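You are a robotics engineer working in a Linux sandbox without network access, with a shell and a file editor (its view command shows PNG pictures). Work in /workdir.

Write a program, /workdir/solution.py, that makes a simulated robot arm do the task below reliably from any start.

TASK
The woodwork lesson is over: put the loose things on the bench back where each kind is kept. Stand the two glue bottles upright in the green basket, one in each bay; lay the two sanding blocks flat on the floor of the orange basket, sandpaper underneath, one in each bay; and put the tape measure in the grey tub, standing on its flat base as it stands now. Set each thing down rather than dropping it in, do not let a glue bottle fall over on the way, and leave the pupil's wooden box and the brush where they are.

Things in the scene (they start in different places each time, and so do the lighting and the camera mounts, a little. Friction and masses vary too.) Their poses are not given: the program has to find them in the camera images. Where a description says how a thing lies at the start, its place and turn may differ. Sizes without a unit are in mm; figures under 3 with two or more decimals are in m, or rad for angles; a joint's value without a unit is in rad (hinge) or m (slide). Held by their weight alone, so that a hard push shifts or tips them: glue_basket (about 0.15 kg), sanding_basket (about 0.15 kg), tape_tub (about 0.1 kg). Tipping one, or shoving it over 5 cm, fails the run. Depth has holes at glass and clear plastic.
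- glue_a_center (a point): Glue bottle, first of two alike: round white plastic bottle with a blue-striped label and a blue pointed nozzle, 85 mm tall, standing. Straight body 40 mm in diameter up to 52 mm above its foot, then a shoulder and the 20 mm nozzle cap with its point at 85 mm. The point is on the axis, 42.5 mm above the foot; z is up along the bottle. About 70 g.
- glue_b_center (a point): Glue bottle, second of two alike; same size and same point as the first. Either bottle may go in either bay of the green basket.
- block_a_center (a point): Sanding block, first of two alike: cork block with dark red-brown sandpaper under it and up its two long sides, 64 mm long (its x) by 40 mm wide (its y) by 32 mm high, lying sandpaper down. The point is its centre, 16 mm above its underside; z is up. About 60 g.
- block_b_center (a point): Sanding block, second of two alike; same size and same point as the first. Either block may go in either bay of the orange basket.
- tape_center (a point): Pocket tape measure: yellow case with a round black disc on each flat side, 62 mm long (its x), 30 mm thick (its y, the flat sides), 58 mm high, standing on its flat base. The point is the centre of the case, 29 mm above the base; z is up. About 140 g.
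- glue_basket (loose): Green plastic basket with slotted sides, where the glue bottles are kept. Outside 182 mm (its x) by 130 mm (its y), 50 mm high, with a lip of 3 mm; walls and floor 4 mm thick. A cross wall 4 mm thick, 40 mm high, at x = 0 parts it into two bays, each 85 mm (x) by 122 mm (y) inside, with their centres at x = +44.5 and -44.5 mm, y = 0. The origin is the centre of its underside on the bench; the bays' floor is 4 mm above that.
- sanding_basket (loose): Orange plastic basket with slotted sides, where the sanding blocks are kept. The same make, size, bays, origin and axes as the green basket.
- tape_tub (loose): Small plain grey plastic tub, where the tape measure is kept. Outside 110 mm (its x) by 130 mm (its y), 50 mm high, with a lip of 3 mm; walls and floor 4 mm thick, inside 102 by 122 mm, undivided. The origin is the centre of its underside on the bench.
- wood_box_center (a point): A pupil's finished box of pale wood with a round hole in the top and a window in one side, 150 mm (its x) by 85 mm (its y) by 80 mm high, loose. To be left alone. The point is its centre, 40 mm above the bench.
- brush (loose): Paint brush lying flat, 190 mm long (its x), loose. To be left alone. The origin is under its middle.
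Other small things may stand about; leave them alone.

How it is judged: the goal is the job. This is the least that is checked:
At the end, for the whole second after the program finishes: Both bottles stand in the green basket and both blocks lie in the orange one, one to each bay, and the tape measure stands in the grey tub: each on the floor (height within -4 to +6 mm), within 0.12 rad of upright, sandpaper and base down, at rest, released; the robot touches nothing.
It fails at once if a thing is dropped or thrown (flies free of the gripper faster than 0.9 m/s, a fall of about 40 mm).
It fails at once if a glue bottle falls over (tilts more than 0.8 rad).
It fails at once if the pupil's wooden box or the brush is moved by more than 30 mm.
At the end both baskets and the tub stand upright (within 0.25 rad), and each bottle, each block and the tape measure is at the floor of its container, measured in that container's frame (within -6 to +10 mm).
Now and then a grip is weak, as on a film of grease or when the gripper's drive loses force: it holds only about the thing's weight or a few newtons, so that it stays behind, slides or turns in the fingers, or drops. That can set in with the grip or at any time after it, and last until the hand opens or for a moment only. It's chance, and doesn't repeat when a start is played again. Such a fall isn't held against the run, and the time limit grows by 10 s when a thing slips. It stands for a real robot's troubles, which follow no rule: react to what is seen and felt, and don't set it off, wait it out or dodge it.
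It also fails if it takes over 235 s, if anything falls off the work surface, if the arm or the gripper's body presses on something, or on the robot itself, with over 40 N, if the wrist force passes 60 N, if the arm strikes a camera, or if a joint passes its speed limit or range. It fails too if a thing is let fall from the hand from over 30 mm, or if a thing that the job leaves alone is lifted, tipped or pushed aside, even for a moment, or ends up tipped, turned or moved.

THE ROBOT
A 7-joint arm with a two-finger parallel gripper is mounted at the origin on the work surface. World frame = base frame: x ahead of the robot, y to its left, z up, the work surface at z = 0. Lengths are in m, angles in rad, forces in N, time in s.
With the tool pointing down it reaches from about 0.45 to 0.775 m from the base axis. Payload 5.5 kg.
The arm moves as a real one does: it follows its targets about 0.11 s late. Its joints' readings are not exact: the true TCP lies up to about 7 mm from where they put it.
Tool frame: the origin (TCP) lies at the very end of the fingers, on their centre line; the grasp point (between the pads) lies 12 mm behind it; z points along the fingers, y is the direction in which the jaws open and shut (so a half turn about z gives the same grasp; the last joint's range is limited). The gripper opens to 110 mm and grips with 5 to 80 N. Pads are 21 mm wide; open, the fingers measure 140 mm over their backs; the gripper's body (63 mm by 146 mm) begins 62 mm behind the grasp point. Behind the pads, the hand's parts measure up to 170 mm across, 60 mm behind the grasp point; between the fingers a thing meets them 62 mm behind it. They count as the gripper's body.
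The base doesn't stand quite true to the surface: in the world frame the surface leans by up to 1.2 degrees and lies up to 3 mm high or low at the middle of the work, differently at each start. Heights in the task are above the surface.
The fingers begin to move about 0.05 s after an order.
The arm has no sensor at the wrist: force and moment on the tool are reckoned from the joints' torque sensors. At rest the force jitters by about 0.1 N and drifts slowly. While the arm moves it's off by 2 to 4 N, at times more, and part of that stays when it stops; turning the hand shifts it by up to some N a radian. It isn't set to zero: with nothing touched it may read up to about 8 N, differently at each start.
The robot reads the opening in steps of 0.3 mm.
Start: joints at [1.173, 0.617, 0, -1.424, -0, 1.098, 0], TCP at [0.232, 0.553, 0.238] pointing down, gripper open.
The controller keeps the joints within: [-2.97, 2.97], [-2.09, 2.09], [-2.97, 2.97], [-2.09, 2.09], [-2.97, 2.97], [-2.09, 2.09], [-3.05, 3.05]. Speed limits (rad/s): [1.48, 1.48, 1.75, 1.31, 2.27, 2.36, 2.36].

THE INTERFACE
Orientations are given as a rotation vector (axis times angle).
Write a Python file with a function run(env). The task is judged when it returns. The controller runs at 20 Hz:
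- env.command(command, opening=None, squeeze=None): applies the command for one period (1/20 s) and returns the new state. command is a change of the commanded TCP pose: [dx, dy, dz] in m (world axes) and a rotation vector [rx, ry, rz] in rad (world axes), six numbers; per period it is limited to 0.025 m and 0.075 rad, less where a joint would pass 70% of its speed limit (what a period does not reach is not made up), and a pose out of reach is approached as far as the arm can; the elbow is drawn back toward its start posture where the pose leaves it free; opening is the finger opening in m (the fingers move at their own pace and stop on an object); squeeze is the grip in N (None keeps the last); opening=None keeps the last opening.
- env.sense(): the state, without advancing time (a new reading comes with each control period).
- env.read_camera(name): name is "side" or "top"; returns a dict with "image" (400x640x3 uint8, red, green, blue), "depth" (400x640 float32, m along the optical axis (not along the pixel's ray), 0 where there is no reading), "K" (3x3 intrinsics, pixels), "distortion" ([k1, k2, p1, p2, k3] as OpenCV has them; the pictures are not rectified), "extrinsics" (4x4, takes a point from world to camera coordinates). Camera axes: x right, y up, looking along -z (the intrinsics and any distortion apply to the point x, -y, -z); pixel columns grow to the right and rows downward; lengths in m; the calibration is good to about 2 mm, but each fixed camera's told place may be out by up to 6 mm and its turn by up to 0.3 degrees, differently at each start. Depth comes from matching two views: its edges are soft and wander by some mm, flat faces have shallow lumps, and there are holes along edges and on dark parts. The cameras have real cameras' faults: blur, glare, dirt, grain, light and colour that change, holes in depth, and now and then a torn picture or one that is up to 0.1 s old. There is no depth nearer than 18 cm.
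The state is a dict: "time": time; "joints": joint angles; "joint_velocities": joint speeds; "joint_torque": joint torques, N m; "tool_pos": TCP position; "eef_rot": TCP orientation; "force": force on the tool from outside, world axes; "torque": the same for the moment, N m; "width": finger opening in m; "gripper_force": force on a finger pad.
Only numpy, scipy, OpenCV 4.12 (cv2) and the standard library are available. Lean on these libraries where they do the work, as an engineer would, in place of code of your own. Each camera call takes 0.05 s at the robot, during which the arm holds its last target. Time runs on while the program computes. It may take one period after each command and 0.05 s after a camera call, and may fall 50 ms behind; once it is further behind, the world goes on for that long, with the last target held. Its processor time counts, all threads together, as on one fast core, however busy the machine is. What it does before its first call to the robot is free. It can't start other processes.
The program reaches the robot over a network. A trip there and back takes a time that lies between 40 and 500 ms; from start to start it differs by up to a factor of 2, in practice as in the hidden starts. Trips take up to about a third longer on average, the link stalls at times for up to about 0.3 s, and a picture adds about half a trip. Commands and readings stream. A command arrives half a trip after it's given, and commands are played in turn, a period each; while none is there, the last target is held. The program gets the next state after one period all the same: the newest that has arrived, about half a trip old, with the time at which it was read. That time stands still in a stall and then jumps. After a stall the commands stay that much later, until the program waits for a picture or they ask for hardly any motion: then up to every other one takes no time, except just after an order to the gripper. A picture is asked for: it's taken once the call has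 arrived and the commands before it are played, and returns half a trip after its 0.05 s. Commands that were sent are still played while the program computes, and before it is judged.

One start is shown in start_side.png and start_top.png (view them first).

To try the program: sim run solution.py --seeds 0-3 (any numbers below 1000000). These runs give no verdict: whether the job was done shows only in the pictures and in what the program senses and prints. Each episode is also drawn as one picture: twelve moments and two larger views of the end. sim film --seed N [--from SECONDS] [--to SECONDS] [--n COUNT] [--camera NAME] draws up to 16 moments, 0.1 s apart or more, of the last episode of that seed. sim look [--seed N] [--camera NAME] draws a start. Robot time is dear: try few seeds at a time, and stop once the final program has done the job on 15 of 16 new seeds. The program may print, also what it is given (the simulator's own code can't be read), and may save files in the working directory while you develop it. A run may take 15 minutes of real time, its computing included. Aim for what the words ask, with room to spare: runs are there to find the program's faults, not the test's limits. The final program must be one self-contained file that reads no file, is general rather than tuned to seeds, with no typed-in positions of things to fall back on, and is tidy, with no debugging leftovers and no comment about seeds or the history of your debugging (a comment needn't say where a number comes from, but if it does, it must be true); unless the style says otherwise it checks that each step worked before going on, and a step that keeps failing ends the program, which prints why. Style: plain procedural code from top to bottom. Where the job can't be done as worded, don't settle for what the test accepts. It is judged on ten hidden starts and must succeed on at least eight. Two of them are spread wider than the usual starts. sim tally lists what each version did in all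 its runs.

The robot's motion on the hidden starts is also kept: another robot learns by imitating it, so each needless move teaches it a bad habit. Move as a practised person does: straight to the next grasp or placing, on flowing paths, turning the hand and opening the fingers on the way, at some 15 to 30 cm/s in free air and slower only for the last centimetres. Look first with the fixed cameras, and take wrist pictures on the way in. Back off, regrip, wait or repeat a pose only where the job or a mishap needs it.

View /workdir/start_side.png

View /workdir/start_top.png

```bash
cd /workdir; ls -la; sim --help; sim run --help; sim look --help; sim film --help; nproc; python3 -V; python3 -c "import matplotlib"
```

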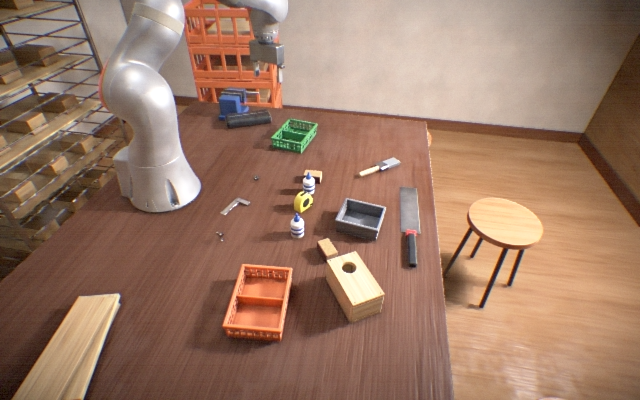

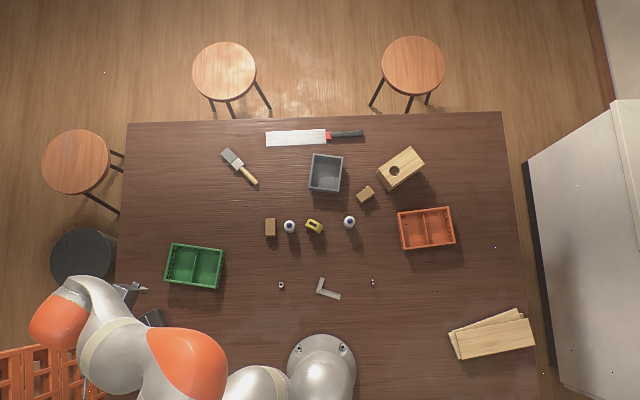

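```text
total 724
drwxr-xr-x  3 agent agent   4096 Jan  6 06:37 .
drwxr-xr-x 23 root  root    4096 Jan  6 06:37 ..
drwxr-xr-x  2 agent agent   4096 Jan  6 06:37 pics
-rw-r--r--  1 agent agent 388558 Jan  1  1970 start_side.png
-rw-r--r--  1 agent agent 337769 Jan  1  1970 start_top.png
usage: sim [-h] {run,look,film,tally} ...

positional arguments:
  {run,look,film,tally}

options:
  -h, --help            show this help message and exit
usage: sim run [-h] [--seeds SEEDS] [--film] program

positional arguments:
  program

options:
  -h, --help     show this help message and exit
  --seeds SEEDS
  --film
usage: sim look [-h] [--seed SEED] [--camera CAMERA]

options:
  -h, --help       show this help message and exit
  --seed SEED
  --camera CAMERA
usage: sim film [-h] [--seed SEED] [--from START] [--to STOP] [--n N]
                [--camera CAMERA]

options:
  -h, --help       show this help message and exit
  --seed SEED
  --from START
  --to STOP
  --n N
  --camera CAMERA
4
Python 3.13.15
Traceback (most recent call last):
  File "<string>", line 1, in <module>
    import matplotlib
ModuleNotFoundError: No module named 'matplotlib'
```

```bash
cd /workdir; mkdir -p data; cat > cap.py <<'E'
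import numpy as np, pickle, time, os
def run(env):
    s=env.sense(); print(s)
    out={'s':s,'f':[]}
    for i in range(4):
        for c in ('top','side'):
            d=env.read_camera(c); out['f'].append((c,d))
            print(c, env.sense()['time'], end=';')
    n=len(os.listdir('data'))
    pickle.dump(out,open('data/c%d_%d.pkl'%(time.time_ns()//1000%10**10,os.getpid()),'wb'))
E
time sim run cap.py --seeds 0-7; ls -la data pics; sim tally
```

```text
seed 0: ran (6.97 s)
  peaks (forces smoothed over 0.04 s; joint_speed as a share of its limit): {'wrist_N': 0.08, 'joint_speed': 0.0}
  printed:
    {'time': 0.0, 'joints': array([ 1.17297588e+00,  6.17286650e-01,  4.63911744e-05, -1.42439032e+00,
            3.62475180e-08,  1.09823687e+00,  4.56780270e-05]), 'joint_velocities': array([-1.13982175e-03, -8.35128677e-05, -1.13179231e-03,  1.21166226e-04,
            4.72136408e-04,  1.28308639e-03,  1.37393239e-04]), 'joint_torque': array([  0.12532403, -63.18689915,  -0.30235578,  24.3424059 ,
            -0.49733884,   1.2754823 ,   0.20694092]), 'tool_pos': array([0.23244134, 0.55320066, 0.23752174]), 'eef_rot': array([-1.73790468e+00,  2.61545400e+00,  1.49405872e-03]), 'force': array([ 2.45931093,  3.13204217, -5.14443991]), 'torque': array([ 0.69441162, -0.22825626,  0.19188689]), 'gripper_force': 0.0, 'width': 0.110556}
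    top 0.4833;side 1.25;top 1.9333;side 2.5833;top 3.2583;side 3.9917;top 4.7333;side 5.4083;
seed 1: ran (4.46 s)
  peaks (forces smoothed over 0.04 s; joint_speed as a share of its limit): {'wrist_N': 0.03, 'joint_speed': 0.0}
  printed:
    {'time': 0.0, 'joints': array([ 1.17300520e+00,  6.17313458e-01,  5.53035785e-06, -1.42441938e+00,
            8.31551888e-06,  1.09831414e+00, -1.23418863e-05]), 'joint_velocities': array([-0.00099205,  0.00013981,  0.00106858,  0.00106071,  0.00065632,
            0.00106554,  0.00041583]), 'joint_torque': array([ -0.17793637, -60.75061653,  -0.26251708,  26.35142619,
            -0.32877118,  -0.45521593,   0.23230878]), 'tool_pos': array([0.2324293 , 0.55316374, 0.23749525]), 'eef_rot': array([-1.73802683e+00,  2.61549519e+00,  1.35706485e-03]), 'force': array([ 0.02582248, -4.12290459, -1.35724181]), 'torque': array([-0.01253042, -0.07841005,  0.22153843]), 'gripper_force': 0.0, 'width': 0.110556}
    top 0.2583;side 0.6917;top 1.0917;side 1.4583;top 1.8583;side 2.2833;top 2.6417;side 3.0583;
seed 2: ran (4.78 s)
  peaks (forces smoothed over 0.04 s; joint_speed as a share of its limit): {'wrist_N': 0.04, 'joint_speed': 0.0}
  printed:
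    {'time': 0.0, 'joints': array([ 1.17304456e+00,  6.17314569e-01,  2.43305969e-05, -1.42439301e+00,
           -2.35987553e-05,  1.09833789e+00,  7.22039397e-06]), 'joint_velocities': array([ 0.00049089,  0.00027718,  0.00075899, -0.00090221,  0.00045012,
           -0.0002244 ,  0.00011993]), 'joint_torque': array([-1.75488252e-01, -6.36439336e+01, -3.50845855e-01,  2.62480081e+01,
           -2.89423371e-01, -1.68051945e-02,  4.84799989e-02]), 'tool_pos': array([0.23240733, 0.55317882, 0.23750398]), 'eef_rot': array([-1.73808568e+00,  2.61544296e+00,  1.33550340e-03]), 'force': array([-0.19813399, -0.63623639, -4.71741543]), 'torque': array([-0.14696137, -0.32208615,  0.04823559]), 'gripper_force': 0.0, 'width': 0.110556}
    top 0.3083;side 0.7333;top 1.2;side 1.625;top 2.0667;side 2.4833;top 2.9333;side 3.3583;
seed 3: ran (5.62 s)
  peaks (forces smoothed over 0.04 s; joint_speed as a share of its limit): {'wrist_N': 0.03, 'joint_speed': 0.0}
  printed:
    {'time': 0.0, 'joints': array([ 1.17301617e+00,  6.17309119e-01, -5.08959448e-06, -1.42439646e+00,
            4.77885165e-05,  1.09829866e+00,  1.65014613e-05]), 'joint_velocities': array([ 3.16903377e-05,  8.76704053e-04, -5.58678899e-05, -2.59346946e-04,
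           -3.73718779e-04, -8.55357665e-05,  1.32661420e-04]), 'joint_torque': array([  1.7394936 , -59.8187722 ,   0.65581322,  23.31707999,
            -0.34024379,   0.27934463,   0.06039985]), 'tool_pos': array([0.23242556, 0.55318221, 0.23750604]), 'eef_rot': array([-1.73795786e+00,  2.61551753e+00,  1.43217335e-03]), 'force': array([1.82403389, 0.74784132, 1.645367  ]), 'torque': array([-0.0108307 , -0.07940268,  0.0413856 ]), 'gripper_force': 0.0, 'width': 0.110556}
    top 0.375;side 0.925;top 1.5167;side 2.0167;top 2.5417;side 3.0583;top 3.5833;side 4.15;
seed 4: ran (4.68 s)
  peaks (forces smoothed over 0.04 s; joint_speed as a share of its limit): {'wrist_N': 0.03, 'joint_speed': 0.0}
  printed:
    {'time': 0.0, 'joints': array([ 1.17301208e+00,  6.17314847e-01,  1.60618216e-05, -1.42437293e+00,
            1.43353872e-05,  1.09829688e+00, -4.71689987e-05]), 'joint_velocities': array([-0.00045375, -0.00046643, -0.00031014,  0.0001227 ,  0.0003635 ,
           -0.00021272,  0.00014336]), 'joint_torque': array([ -3.63166799, -61.26941163,  -3.50081844,  26.65227821,
            -1.62011211,  -0.91013624,   0.30553292]), 'tool_pos': array([0.23242885, 0.55319248, 0.237511  ]), 'eef_rot': array([-1.73806378e+00,  2.61541587e+00,  1.42616783e-03]), 'force': array([-5.39603611, -1.13828442, -1.23734414]), 'torque': array([-0.23487468,  0.80179249,  0.3194019 ]), 'gripper_force': 0.0, 'width': 0.110556}
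    top 0.325;side 0.7167;top 1.125;side 1.5417;top 1.9333;side 2.4083;top 2.8;side 3.2583;
seed 5: ran (4.77 s)
  peaks (forces smoothed over 0.04 s; joint_speed as a share of its limit): {'wrist_N': 0.04, 'joint_speed': 0.0}
  printed:
    {'time': 0.0, 'joints': array([ 1.17301833e+00,  6.17283652e-01,  8.45968631e-06, -1.42444114e+00,
            1.99824585e-05,  1.09825980e+00, -5.60692859e-05]), 'joint_velocities': array([-5.46412994e-04, -1.01080916e-03,  2.97090832e-04,  2.81968499e-05,
            4.69061065e-05, -5.45308404e-04, -6.29384906e-04]), 'joint_torque': array([  1.06572307, -62.40278356,   0.6873817 ,  26.67694243,
            -0.57255782,  -1.3928059 ,  -0.66528156]), 'tool_pos': array([0.23242127, 0.55317681, 0.23750539]), 'eef_rot': array([-1.73807229e+00,  2.61541056e+00,  1.42704351e-03]), 'force': array([ 0.05331163, -3.44252919, -0.9129933 ]), 'torque': array([-1.09760147,  0.16592263, -0.68135379]), 'gripper_force': 0.0, 'width': 0.110556}
    top 0.475;side 0.8833;top 1.275;side 1.65;top 2.0917;side 2.5417;top 2.9333;side 3.325;
seed 6: ran (6.18 s)
  peaks (forces smoothed over 0.04 s; joint_speed as a share of its limit): {'wrist_N': 0.06, 'joint_speed': 0.0}
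  printed:
    {'time': 0.0, 'joints': array([ 1.17297317e+00,  6.17278854e-01,  7.32482815e-06, -1.42440894e+00,
           -3.34347472e-05,  1.09833245e+00, -5.24355893e-06]), 'joint_velocities': array([ 3.25513831e-04, -5.21793010e-04, -5.00272897e-04,  3.35314974e-04,
            3.21800522e-04,  2.50472018e-05,  2.01210717e-04]), 'joint_torque': array([ -2.2615879 , -59.53923434,  -2.21081543,  22.64854187,
            -1.52350084,   1.15030093,  -0.25395092]), 'tool_pos': array([0.23245732, 0.5531562 , 0.23751973]), 'eef_rot': array([-1.73797899e+00,  2.61547623e+00,  1.33297160e-03]), 'force': array([-0.9764419 ,  4.67410556,  0.38846658]), 'torque': array([ 0.75734839,  0.17996886, -0.25474245]), 'gripper_force': 0.0, 'width': 0.110556}
    top 0.4333;side 0.95;top 1.5917;side 2.2167;top 2.8333;side 3.4833;top 4.075;side 4.7;
seed 7: ran (5.13 s)
  peaks (forces smoothed over 0.04 s; joint_speed as a share of its limit): {'wrist_N': 0.03, 'joint_speed': 0.0}
  printed:
    {'time': 0.0, 'joints': array([ 1.17298393e+00,  6.17315711e-01,  1.31031205e-06, -1.42445216e+00,
            1.44888741e-05,  1.09826974e+00, -6.83515276e-06]), 'joint_velocities': array([ 5.55201955e-05,  3.37846039e-04,  7.37388010e-04, -7.81366071e-04,
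            4.70007583e-04, -9.17959471e-05, -4.23579177e-04]), 'joint_torque': array([ 1.46855425e+00, -6.10935246e+01,  7.67959975e-01,  2.53060534e+01,
           -1.43945902e-01, -5.36622572e-01,  1.88589613e-02]), 'tool_pos': array([0.23244068, 0.55315578, 0.23748221]), 'eef_rot': array([-1.73798025e+00,  2.61551878e+00,  1.36918244e-03]), 'force': array([ 1.08213631, -3.18780616,  0.1632994 ]), 'torque': array([-0.37864678, -0.12457214,  0.01154797]), 'gripper_force': 0.0, 'width': 0.110556}
    top 0.3333;side 0.8417;top 1.275;side 1.75;top 2.2417;side 2.7083;top 3.1917;side 3.6833;
8 run
data:
total 112072
drwxr-xr-x 2 agent agent     4096 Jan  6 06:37 .
drwxr-xr-x 4 agent agent     4096 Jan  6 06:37 ..
-rw-r--r-- 1 agent agent 14340434 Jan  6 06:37 c7450684840_882.pkl
-rw-r--r-- 1 agent agent 14340434 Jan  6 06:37 c7450761391_886.pkl
-rw-r--r-- 1 agent agent 14340434 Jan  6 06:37 c7450854770_883.pkl
-rw-r--r-- 1 agent agent 14340434 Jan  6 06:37 c7451855421_885.pkl
-rw-r--r-- 1 agent agent 14340434 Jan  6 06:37 c7457670309_2501.pkl
-rw-r--r-- 1 agent agent 14340434 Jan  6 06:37 c7457781673_2471.pkl
-rw-r--r-- 1 agent agent 14340434 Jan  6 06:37 c7458476152_2504.pkl
-rw-r--r-- 1 agent agent 14340434 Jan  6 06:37 c7458914058_2507.pkl

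pics:
total 8
drwxr-xr-x 2 agent agent 4096 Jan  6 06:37 .
drwxr-xr-x 4 agent agent 4096 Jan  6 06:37 ..
version 1, cap.py: 8 runs, on seeds 0-7; peak wrist force 0 N, highest fall 0 mm, largest shift of a thing to be left alone 0 mm
The program as it stands hasn't run.

real	0m15.997s
user	0m0.022s
sys	0m0.010s
```

```bash
cd /workdir; cat > ld.py <<'E'
import pickle,glob,numpy as np,cv2
def load():
    r=[pickle.load(open(f,'rb')) for f in glob.glob('data/c*.pkl')]
    order=[2.45931093,0.02582248,-0.19813399,1.82403389,-5.39603611,0.05331163,-0.9764419,1.08213631]
    r.sort(key=lambda d:(np.argmin([abs(d['s']['force'][0]-o) for o in order]) if min(abs(d['s']['force'][0]-o) for o in order)<1e-6 else 100+d['s']['force'][0]))
    return r
E
cat > v1.py <<'E'
from ld import *
np.set_printoptions(precision=4,suppress=True)
D=load()
for c,d in D[0]['f'][:2]+D[1]['f'][:2]: print(c,d['K'],d['distortion'],np.linalg.inv(d['extrinsics']))
for k,n in((0,'top'),(1,'side')):
  ims=[d['f'][k][1]['image'][:,:,::-1] for d in D]
  cv2.imwrite(f'pics/{n}.png',np.vstack([np.hstack(ims[i:i+2]) for i in range(0,8,2)]))
E
python3 v1.py
```

View /workdir/pics/top.png

View /workdir/pics/side.png

```text
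top [[385.0167   0.     322.5444]
 [  0.     385.1333 201.2722]
 [  0.       0.       1.    ]] [ 0.0059 -0.0444 -0.0001 -0.0001  0.03  ] [[-0.0228  0.9797 -0.1994  0.2956]
 [-0.9997 -0.025  -0.0085 -0.0543]
 [-0.0133  0.1991  0.9799  1.4271]
 [ 0.      0.      0.      1.    ]]
side [[358.8583   0.     315.125 ]
 [  0.     358.8    203.75  ]
 [  0.       0.       1.    ]] [-0.0498  0.0519 -0.0003  0.0008 -0.0152] [[ 0.9888 -0.1019  0.1094  0.6993]
 [ 0.1492  0.6333 -0.7594 -0.9033]
 [ 0.0081  0.7672  0.6414  0.7885]
 [ 0.      0.      0.      1.    ]]
top [[385.0167   0.     322.5444]
 [  0.     385.1333 201.2722]
 [  0.       0.       1.    ]] [ 0.0059 -0.0444 -0.0001 -0.0001  0.03  ] [[-0.0374  0.9811 -0.1898  0.3016]
 [-0.9993 -0.0381 -0.0004 -0.0263]
 [-0.0076  0.1897  0.9818  1.45  ]
 [ 0.      0.      0.      1.    ]]
side [[358.8583   0.     315.125 ]
 [  0.     358.8    203.75  ]
 [  0.       0.       1.    ]] [-0.0498  0.0519 -0.0003  0.0008 -0.0152] [[ 0.9913 -0.0544  0.1201  0.712 ]
 [ 0.1261  0.657  -0.7432 -0.8793]
 [-0.0385  0.7519  0.6582  0.8085]
 [ 0.      0.      0.      1.    ]]
```

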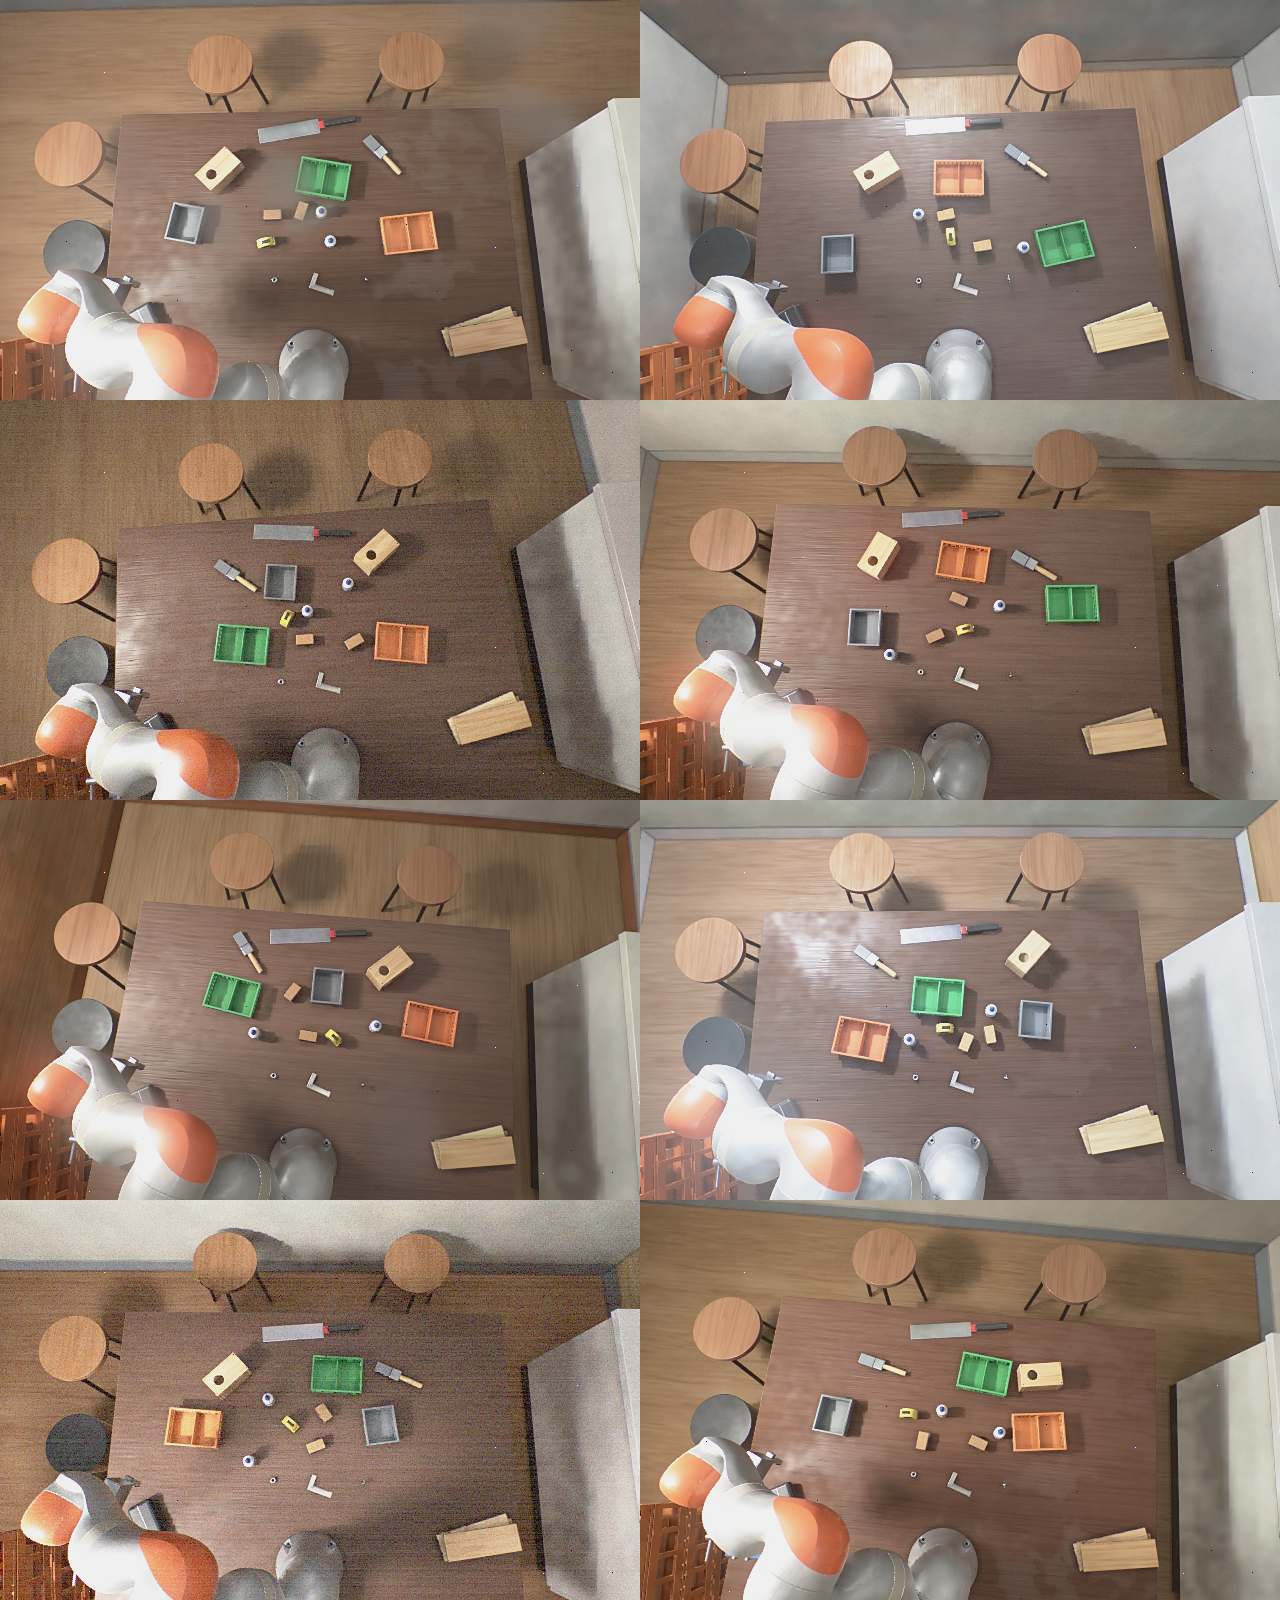

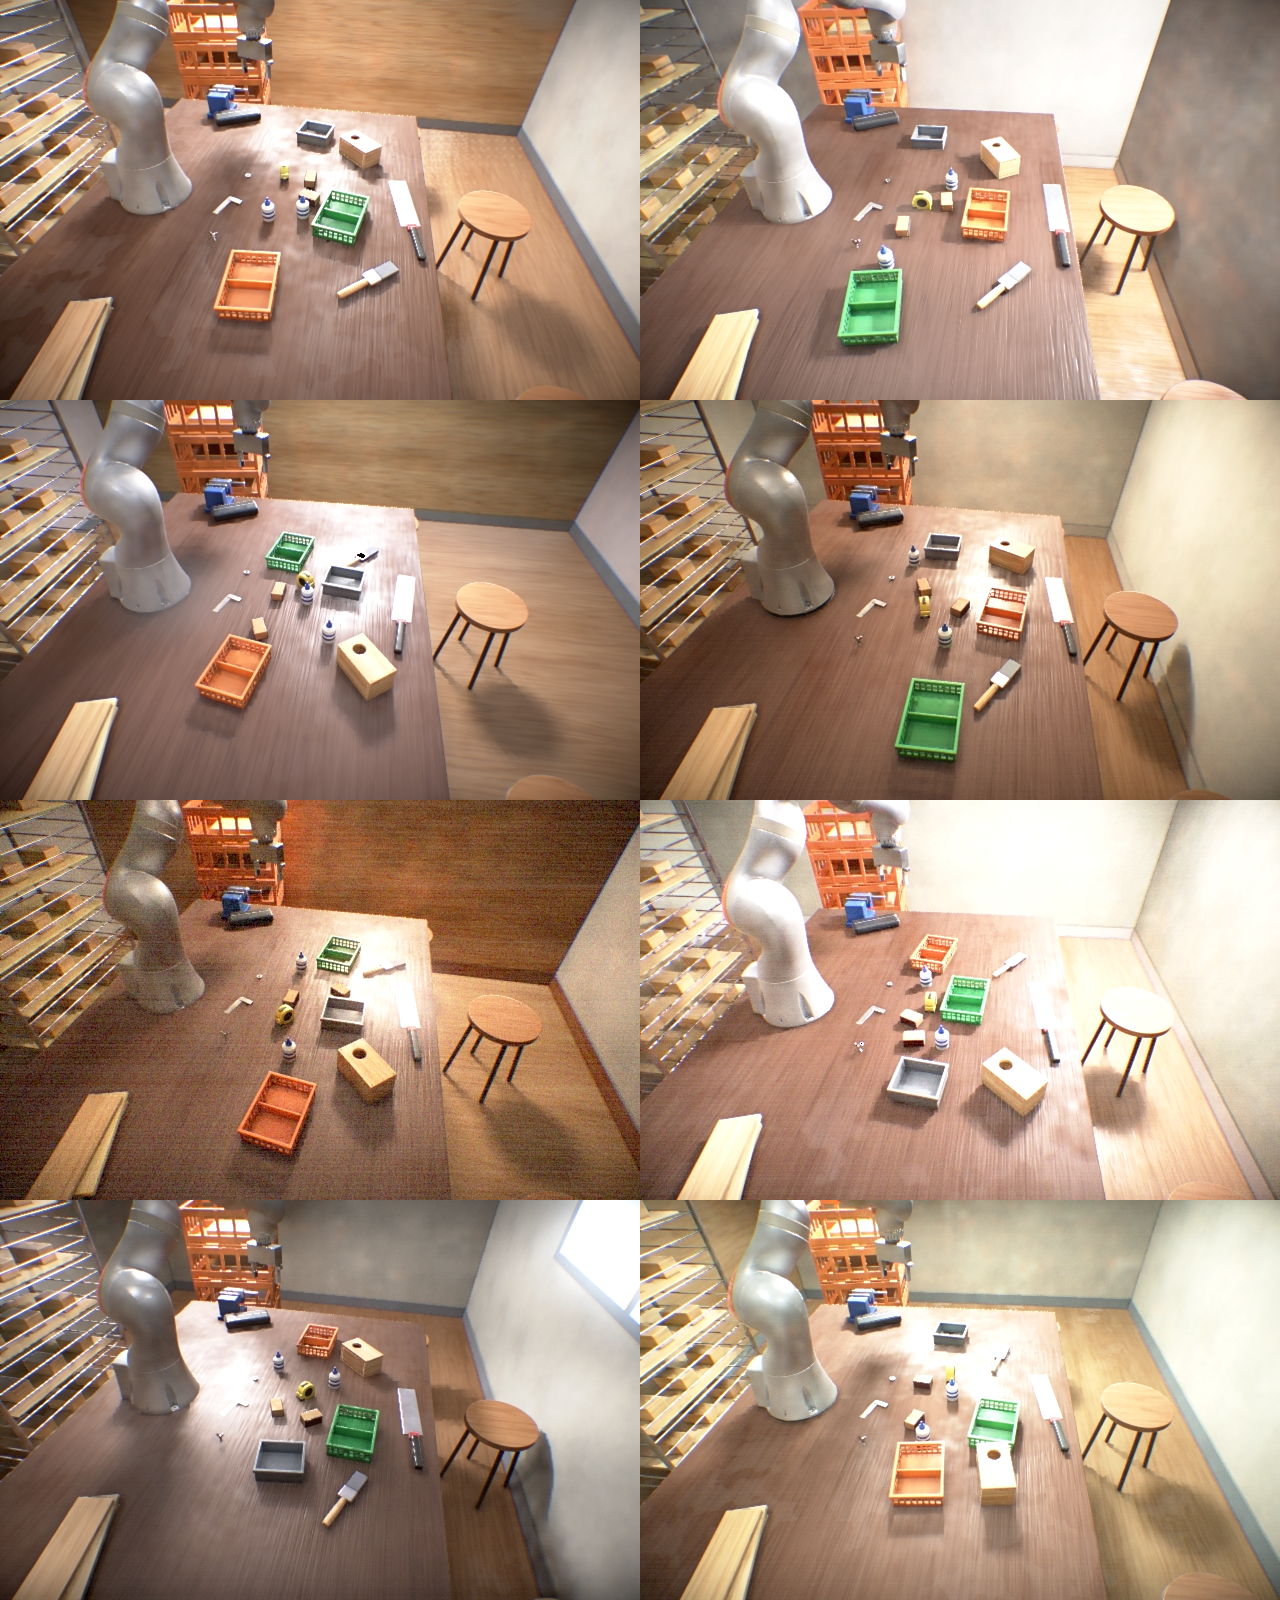

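```bash
cd /workdir; cat > v2.py <<'E'
from ld import *
np.set_printoptions(precision=4,suppress=True)
D=load()
def cloud(d,dep):
    u,v=np.meshgrid(np.arange(640.),np.arange(400.))
    n=cv2.undistortPoints(np.dstack([u,v]).reshape(-1,1,2),d['K'],np.array(d['distortion'])).reshape(400,640,2)
    pc=np.dstack([n[...,0]*dep,-n[...,1]*dep,-dep])
    T=np.linalg.inv(d['extrinsics'])
    return pc@T[:3,:3].T+T[:3,3]
def plane(P,dep):
    m=(dep>0)&(P[...,0]>.3)&(P[...,0]<.85)&(abs(P[...,1])<.55)&(abs(P[...,2])<.03)
    Q=P[m];A=np.c_[Q[:,0]-.55,Q[:,1],np.ones(len(Q))];k=np.ones(len(Q),bool)
    for t in(.012,.008,.005,.004,.004):
        c=np.linalg.lstsq(A[k],Q[k,2],rcond=None)[0];r=Q[:,2]-A@c;k=abs(r)<t
    return c,r[k].std()
if __name__=='__main__':
 for k,n,sl in((0,'top',np.s_[130:280,150:470]),(1,'side',np.s_[120:330,190:410])):
  rows=[]
  for i,e in enumerate(D):
    fs=[f[1] for f in e['f'][k::2]]
    deps=np.array([f['depth'] for f in fs]);med=deps.sum(0)/np.maximum((deps>0).sum(0),1)
    r=[cv2.resize(fs[0]['image'][sl][...,::-1],None,fx=2,fy=2,interpolation=cv2.INTER_CUBIC)]
    for dep in(deps[0],med):
        P=cloud(fs[0],dep);c,s=plane(P,dep);print(n,i,c,s)
        h=P[...,2]-(c[0]*(P[...,0]-.55)+c[1]*P[...,1]+c[2])
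        im=cv2.applyColorMap(np.clip((h+.01)/.1*255,0,255).astype('u1'),cv2.COLORMAP_TURBO);im[dep==0]=255
        r.append(cv2.resize(im[sl],None,fx=2,fy=2,interpolation=0))
    rows.append(np.hstack(r))
  cv2.imwrite(f'pics/{n}.png',np.vstack(rows[:5] if k==0 else rows[:3]))
E
python3 v2.py
```

View /workdir/pics/top.png

View /workdir/pics/side.png

```text
top 0 [-0.0003  0.0123  0.0086] 0.002206065360706584
top 0 [-0.0013  0.013   0.0083] 0.002014970598551105
top 1 [-0.0193  0.0029  0.0003] 0.002216757083454278
top 1 [-0.0185  0.0036 -0.0001] 0.0020345379385636863
top 2 [ 0.0029  0.0145 -0.0005] 0.0022161204605130784
top 2 [ 0.0043  0.0147 -0.0007] 0.0020352686436384292
top 3 [0.0195 0.0014 0.0008] 0.002221946547417345
top 3 [0.019  0.0019 0.0006] 0.00204957857319763
top 4 [-0.0125 -0.0042 -0.0002] 0.0022273906066376864
top 4 [-0.0135 -0.0042 -0.0004] 0.002023257594214387
top 5 [-0.0028  0.0177 -0.0019] 0.0021994221457462696
top 5 [-0.002   0.0175 -0.0023] 0.0020240917017047854
top 6 [-0.0136 -0.0005  0.0093] 0.0022175161730436724
top 6 [-0.0135 -0.0007  0.0091] 0.0020239561599462276
top 7 [0.013  0.0147 0.004 ] 0.0022102931049920948
top 7 [0.0127 0.0152 0.0038] 0.002026085732373534
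side 0 [-0.0053  0.0143  0.0026] 0.0018726433185422978
side 0 [-0.0056  0.014   0.0025] 0.0014853076457481467
side 1 [-0.0214 -0.002  -0.0045] 0.0019083550039645078
side 1 [-0.021  -0.0019 -0.0046] 0.0015194283161696887
side 2 [ 0.0081  0.0163 -0.002 ] 0.0018983162675405936
side 2 [ 0.0083  0.0162 -0.0022] 0.0014492378297289604
side 3 [ 0.0193  0.0008 -0.0096] 0.001878868649412224
side 3 [ 0.0194  0.0008 -0.0096] 0.0014932618349812752
side 4 [-0.0144 -0.0006  0.0043] 0.0019249698140583365
side 4 [-0.0142 -0.0008  0.0041] 0.0015532934649246718
side 5 [0.0002 0.0204 0.0031] 0.001862446200368698
side 5 [0.0006 0.02   0.0028] 0.0014339316429794922
side 6 [-0.0107  0.0033  0.0033] 0.0018560477708887792
side 6 [-0.0103  0.0033  0.0033] 0.0014301705439085952
side 7 [0.0093 0.0167 0.0048] 0.001883298332832947
side 7 [0.0093 0.0164 0.0047] 0.0014539071626043798
```

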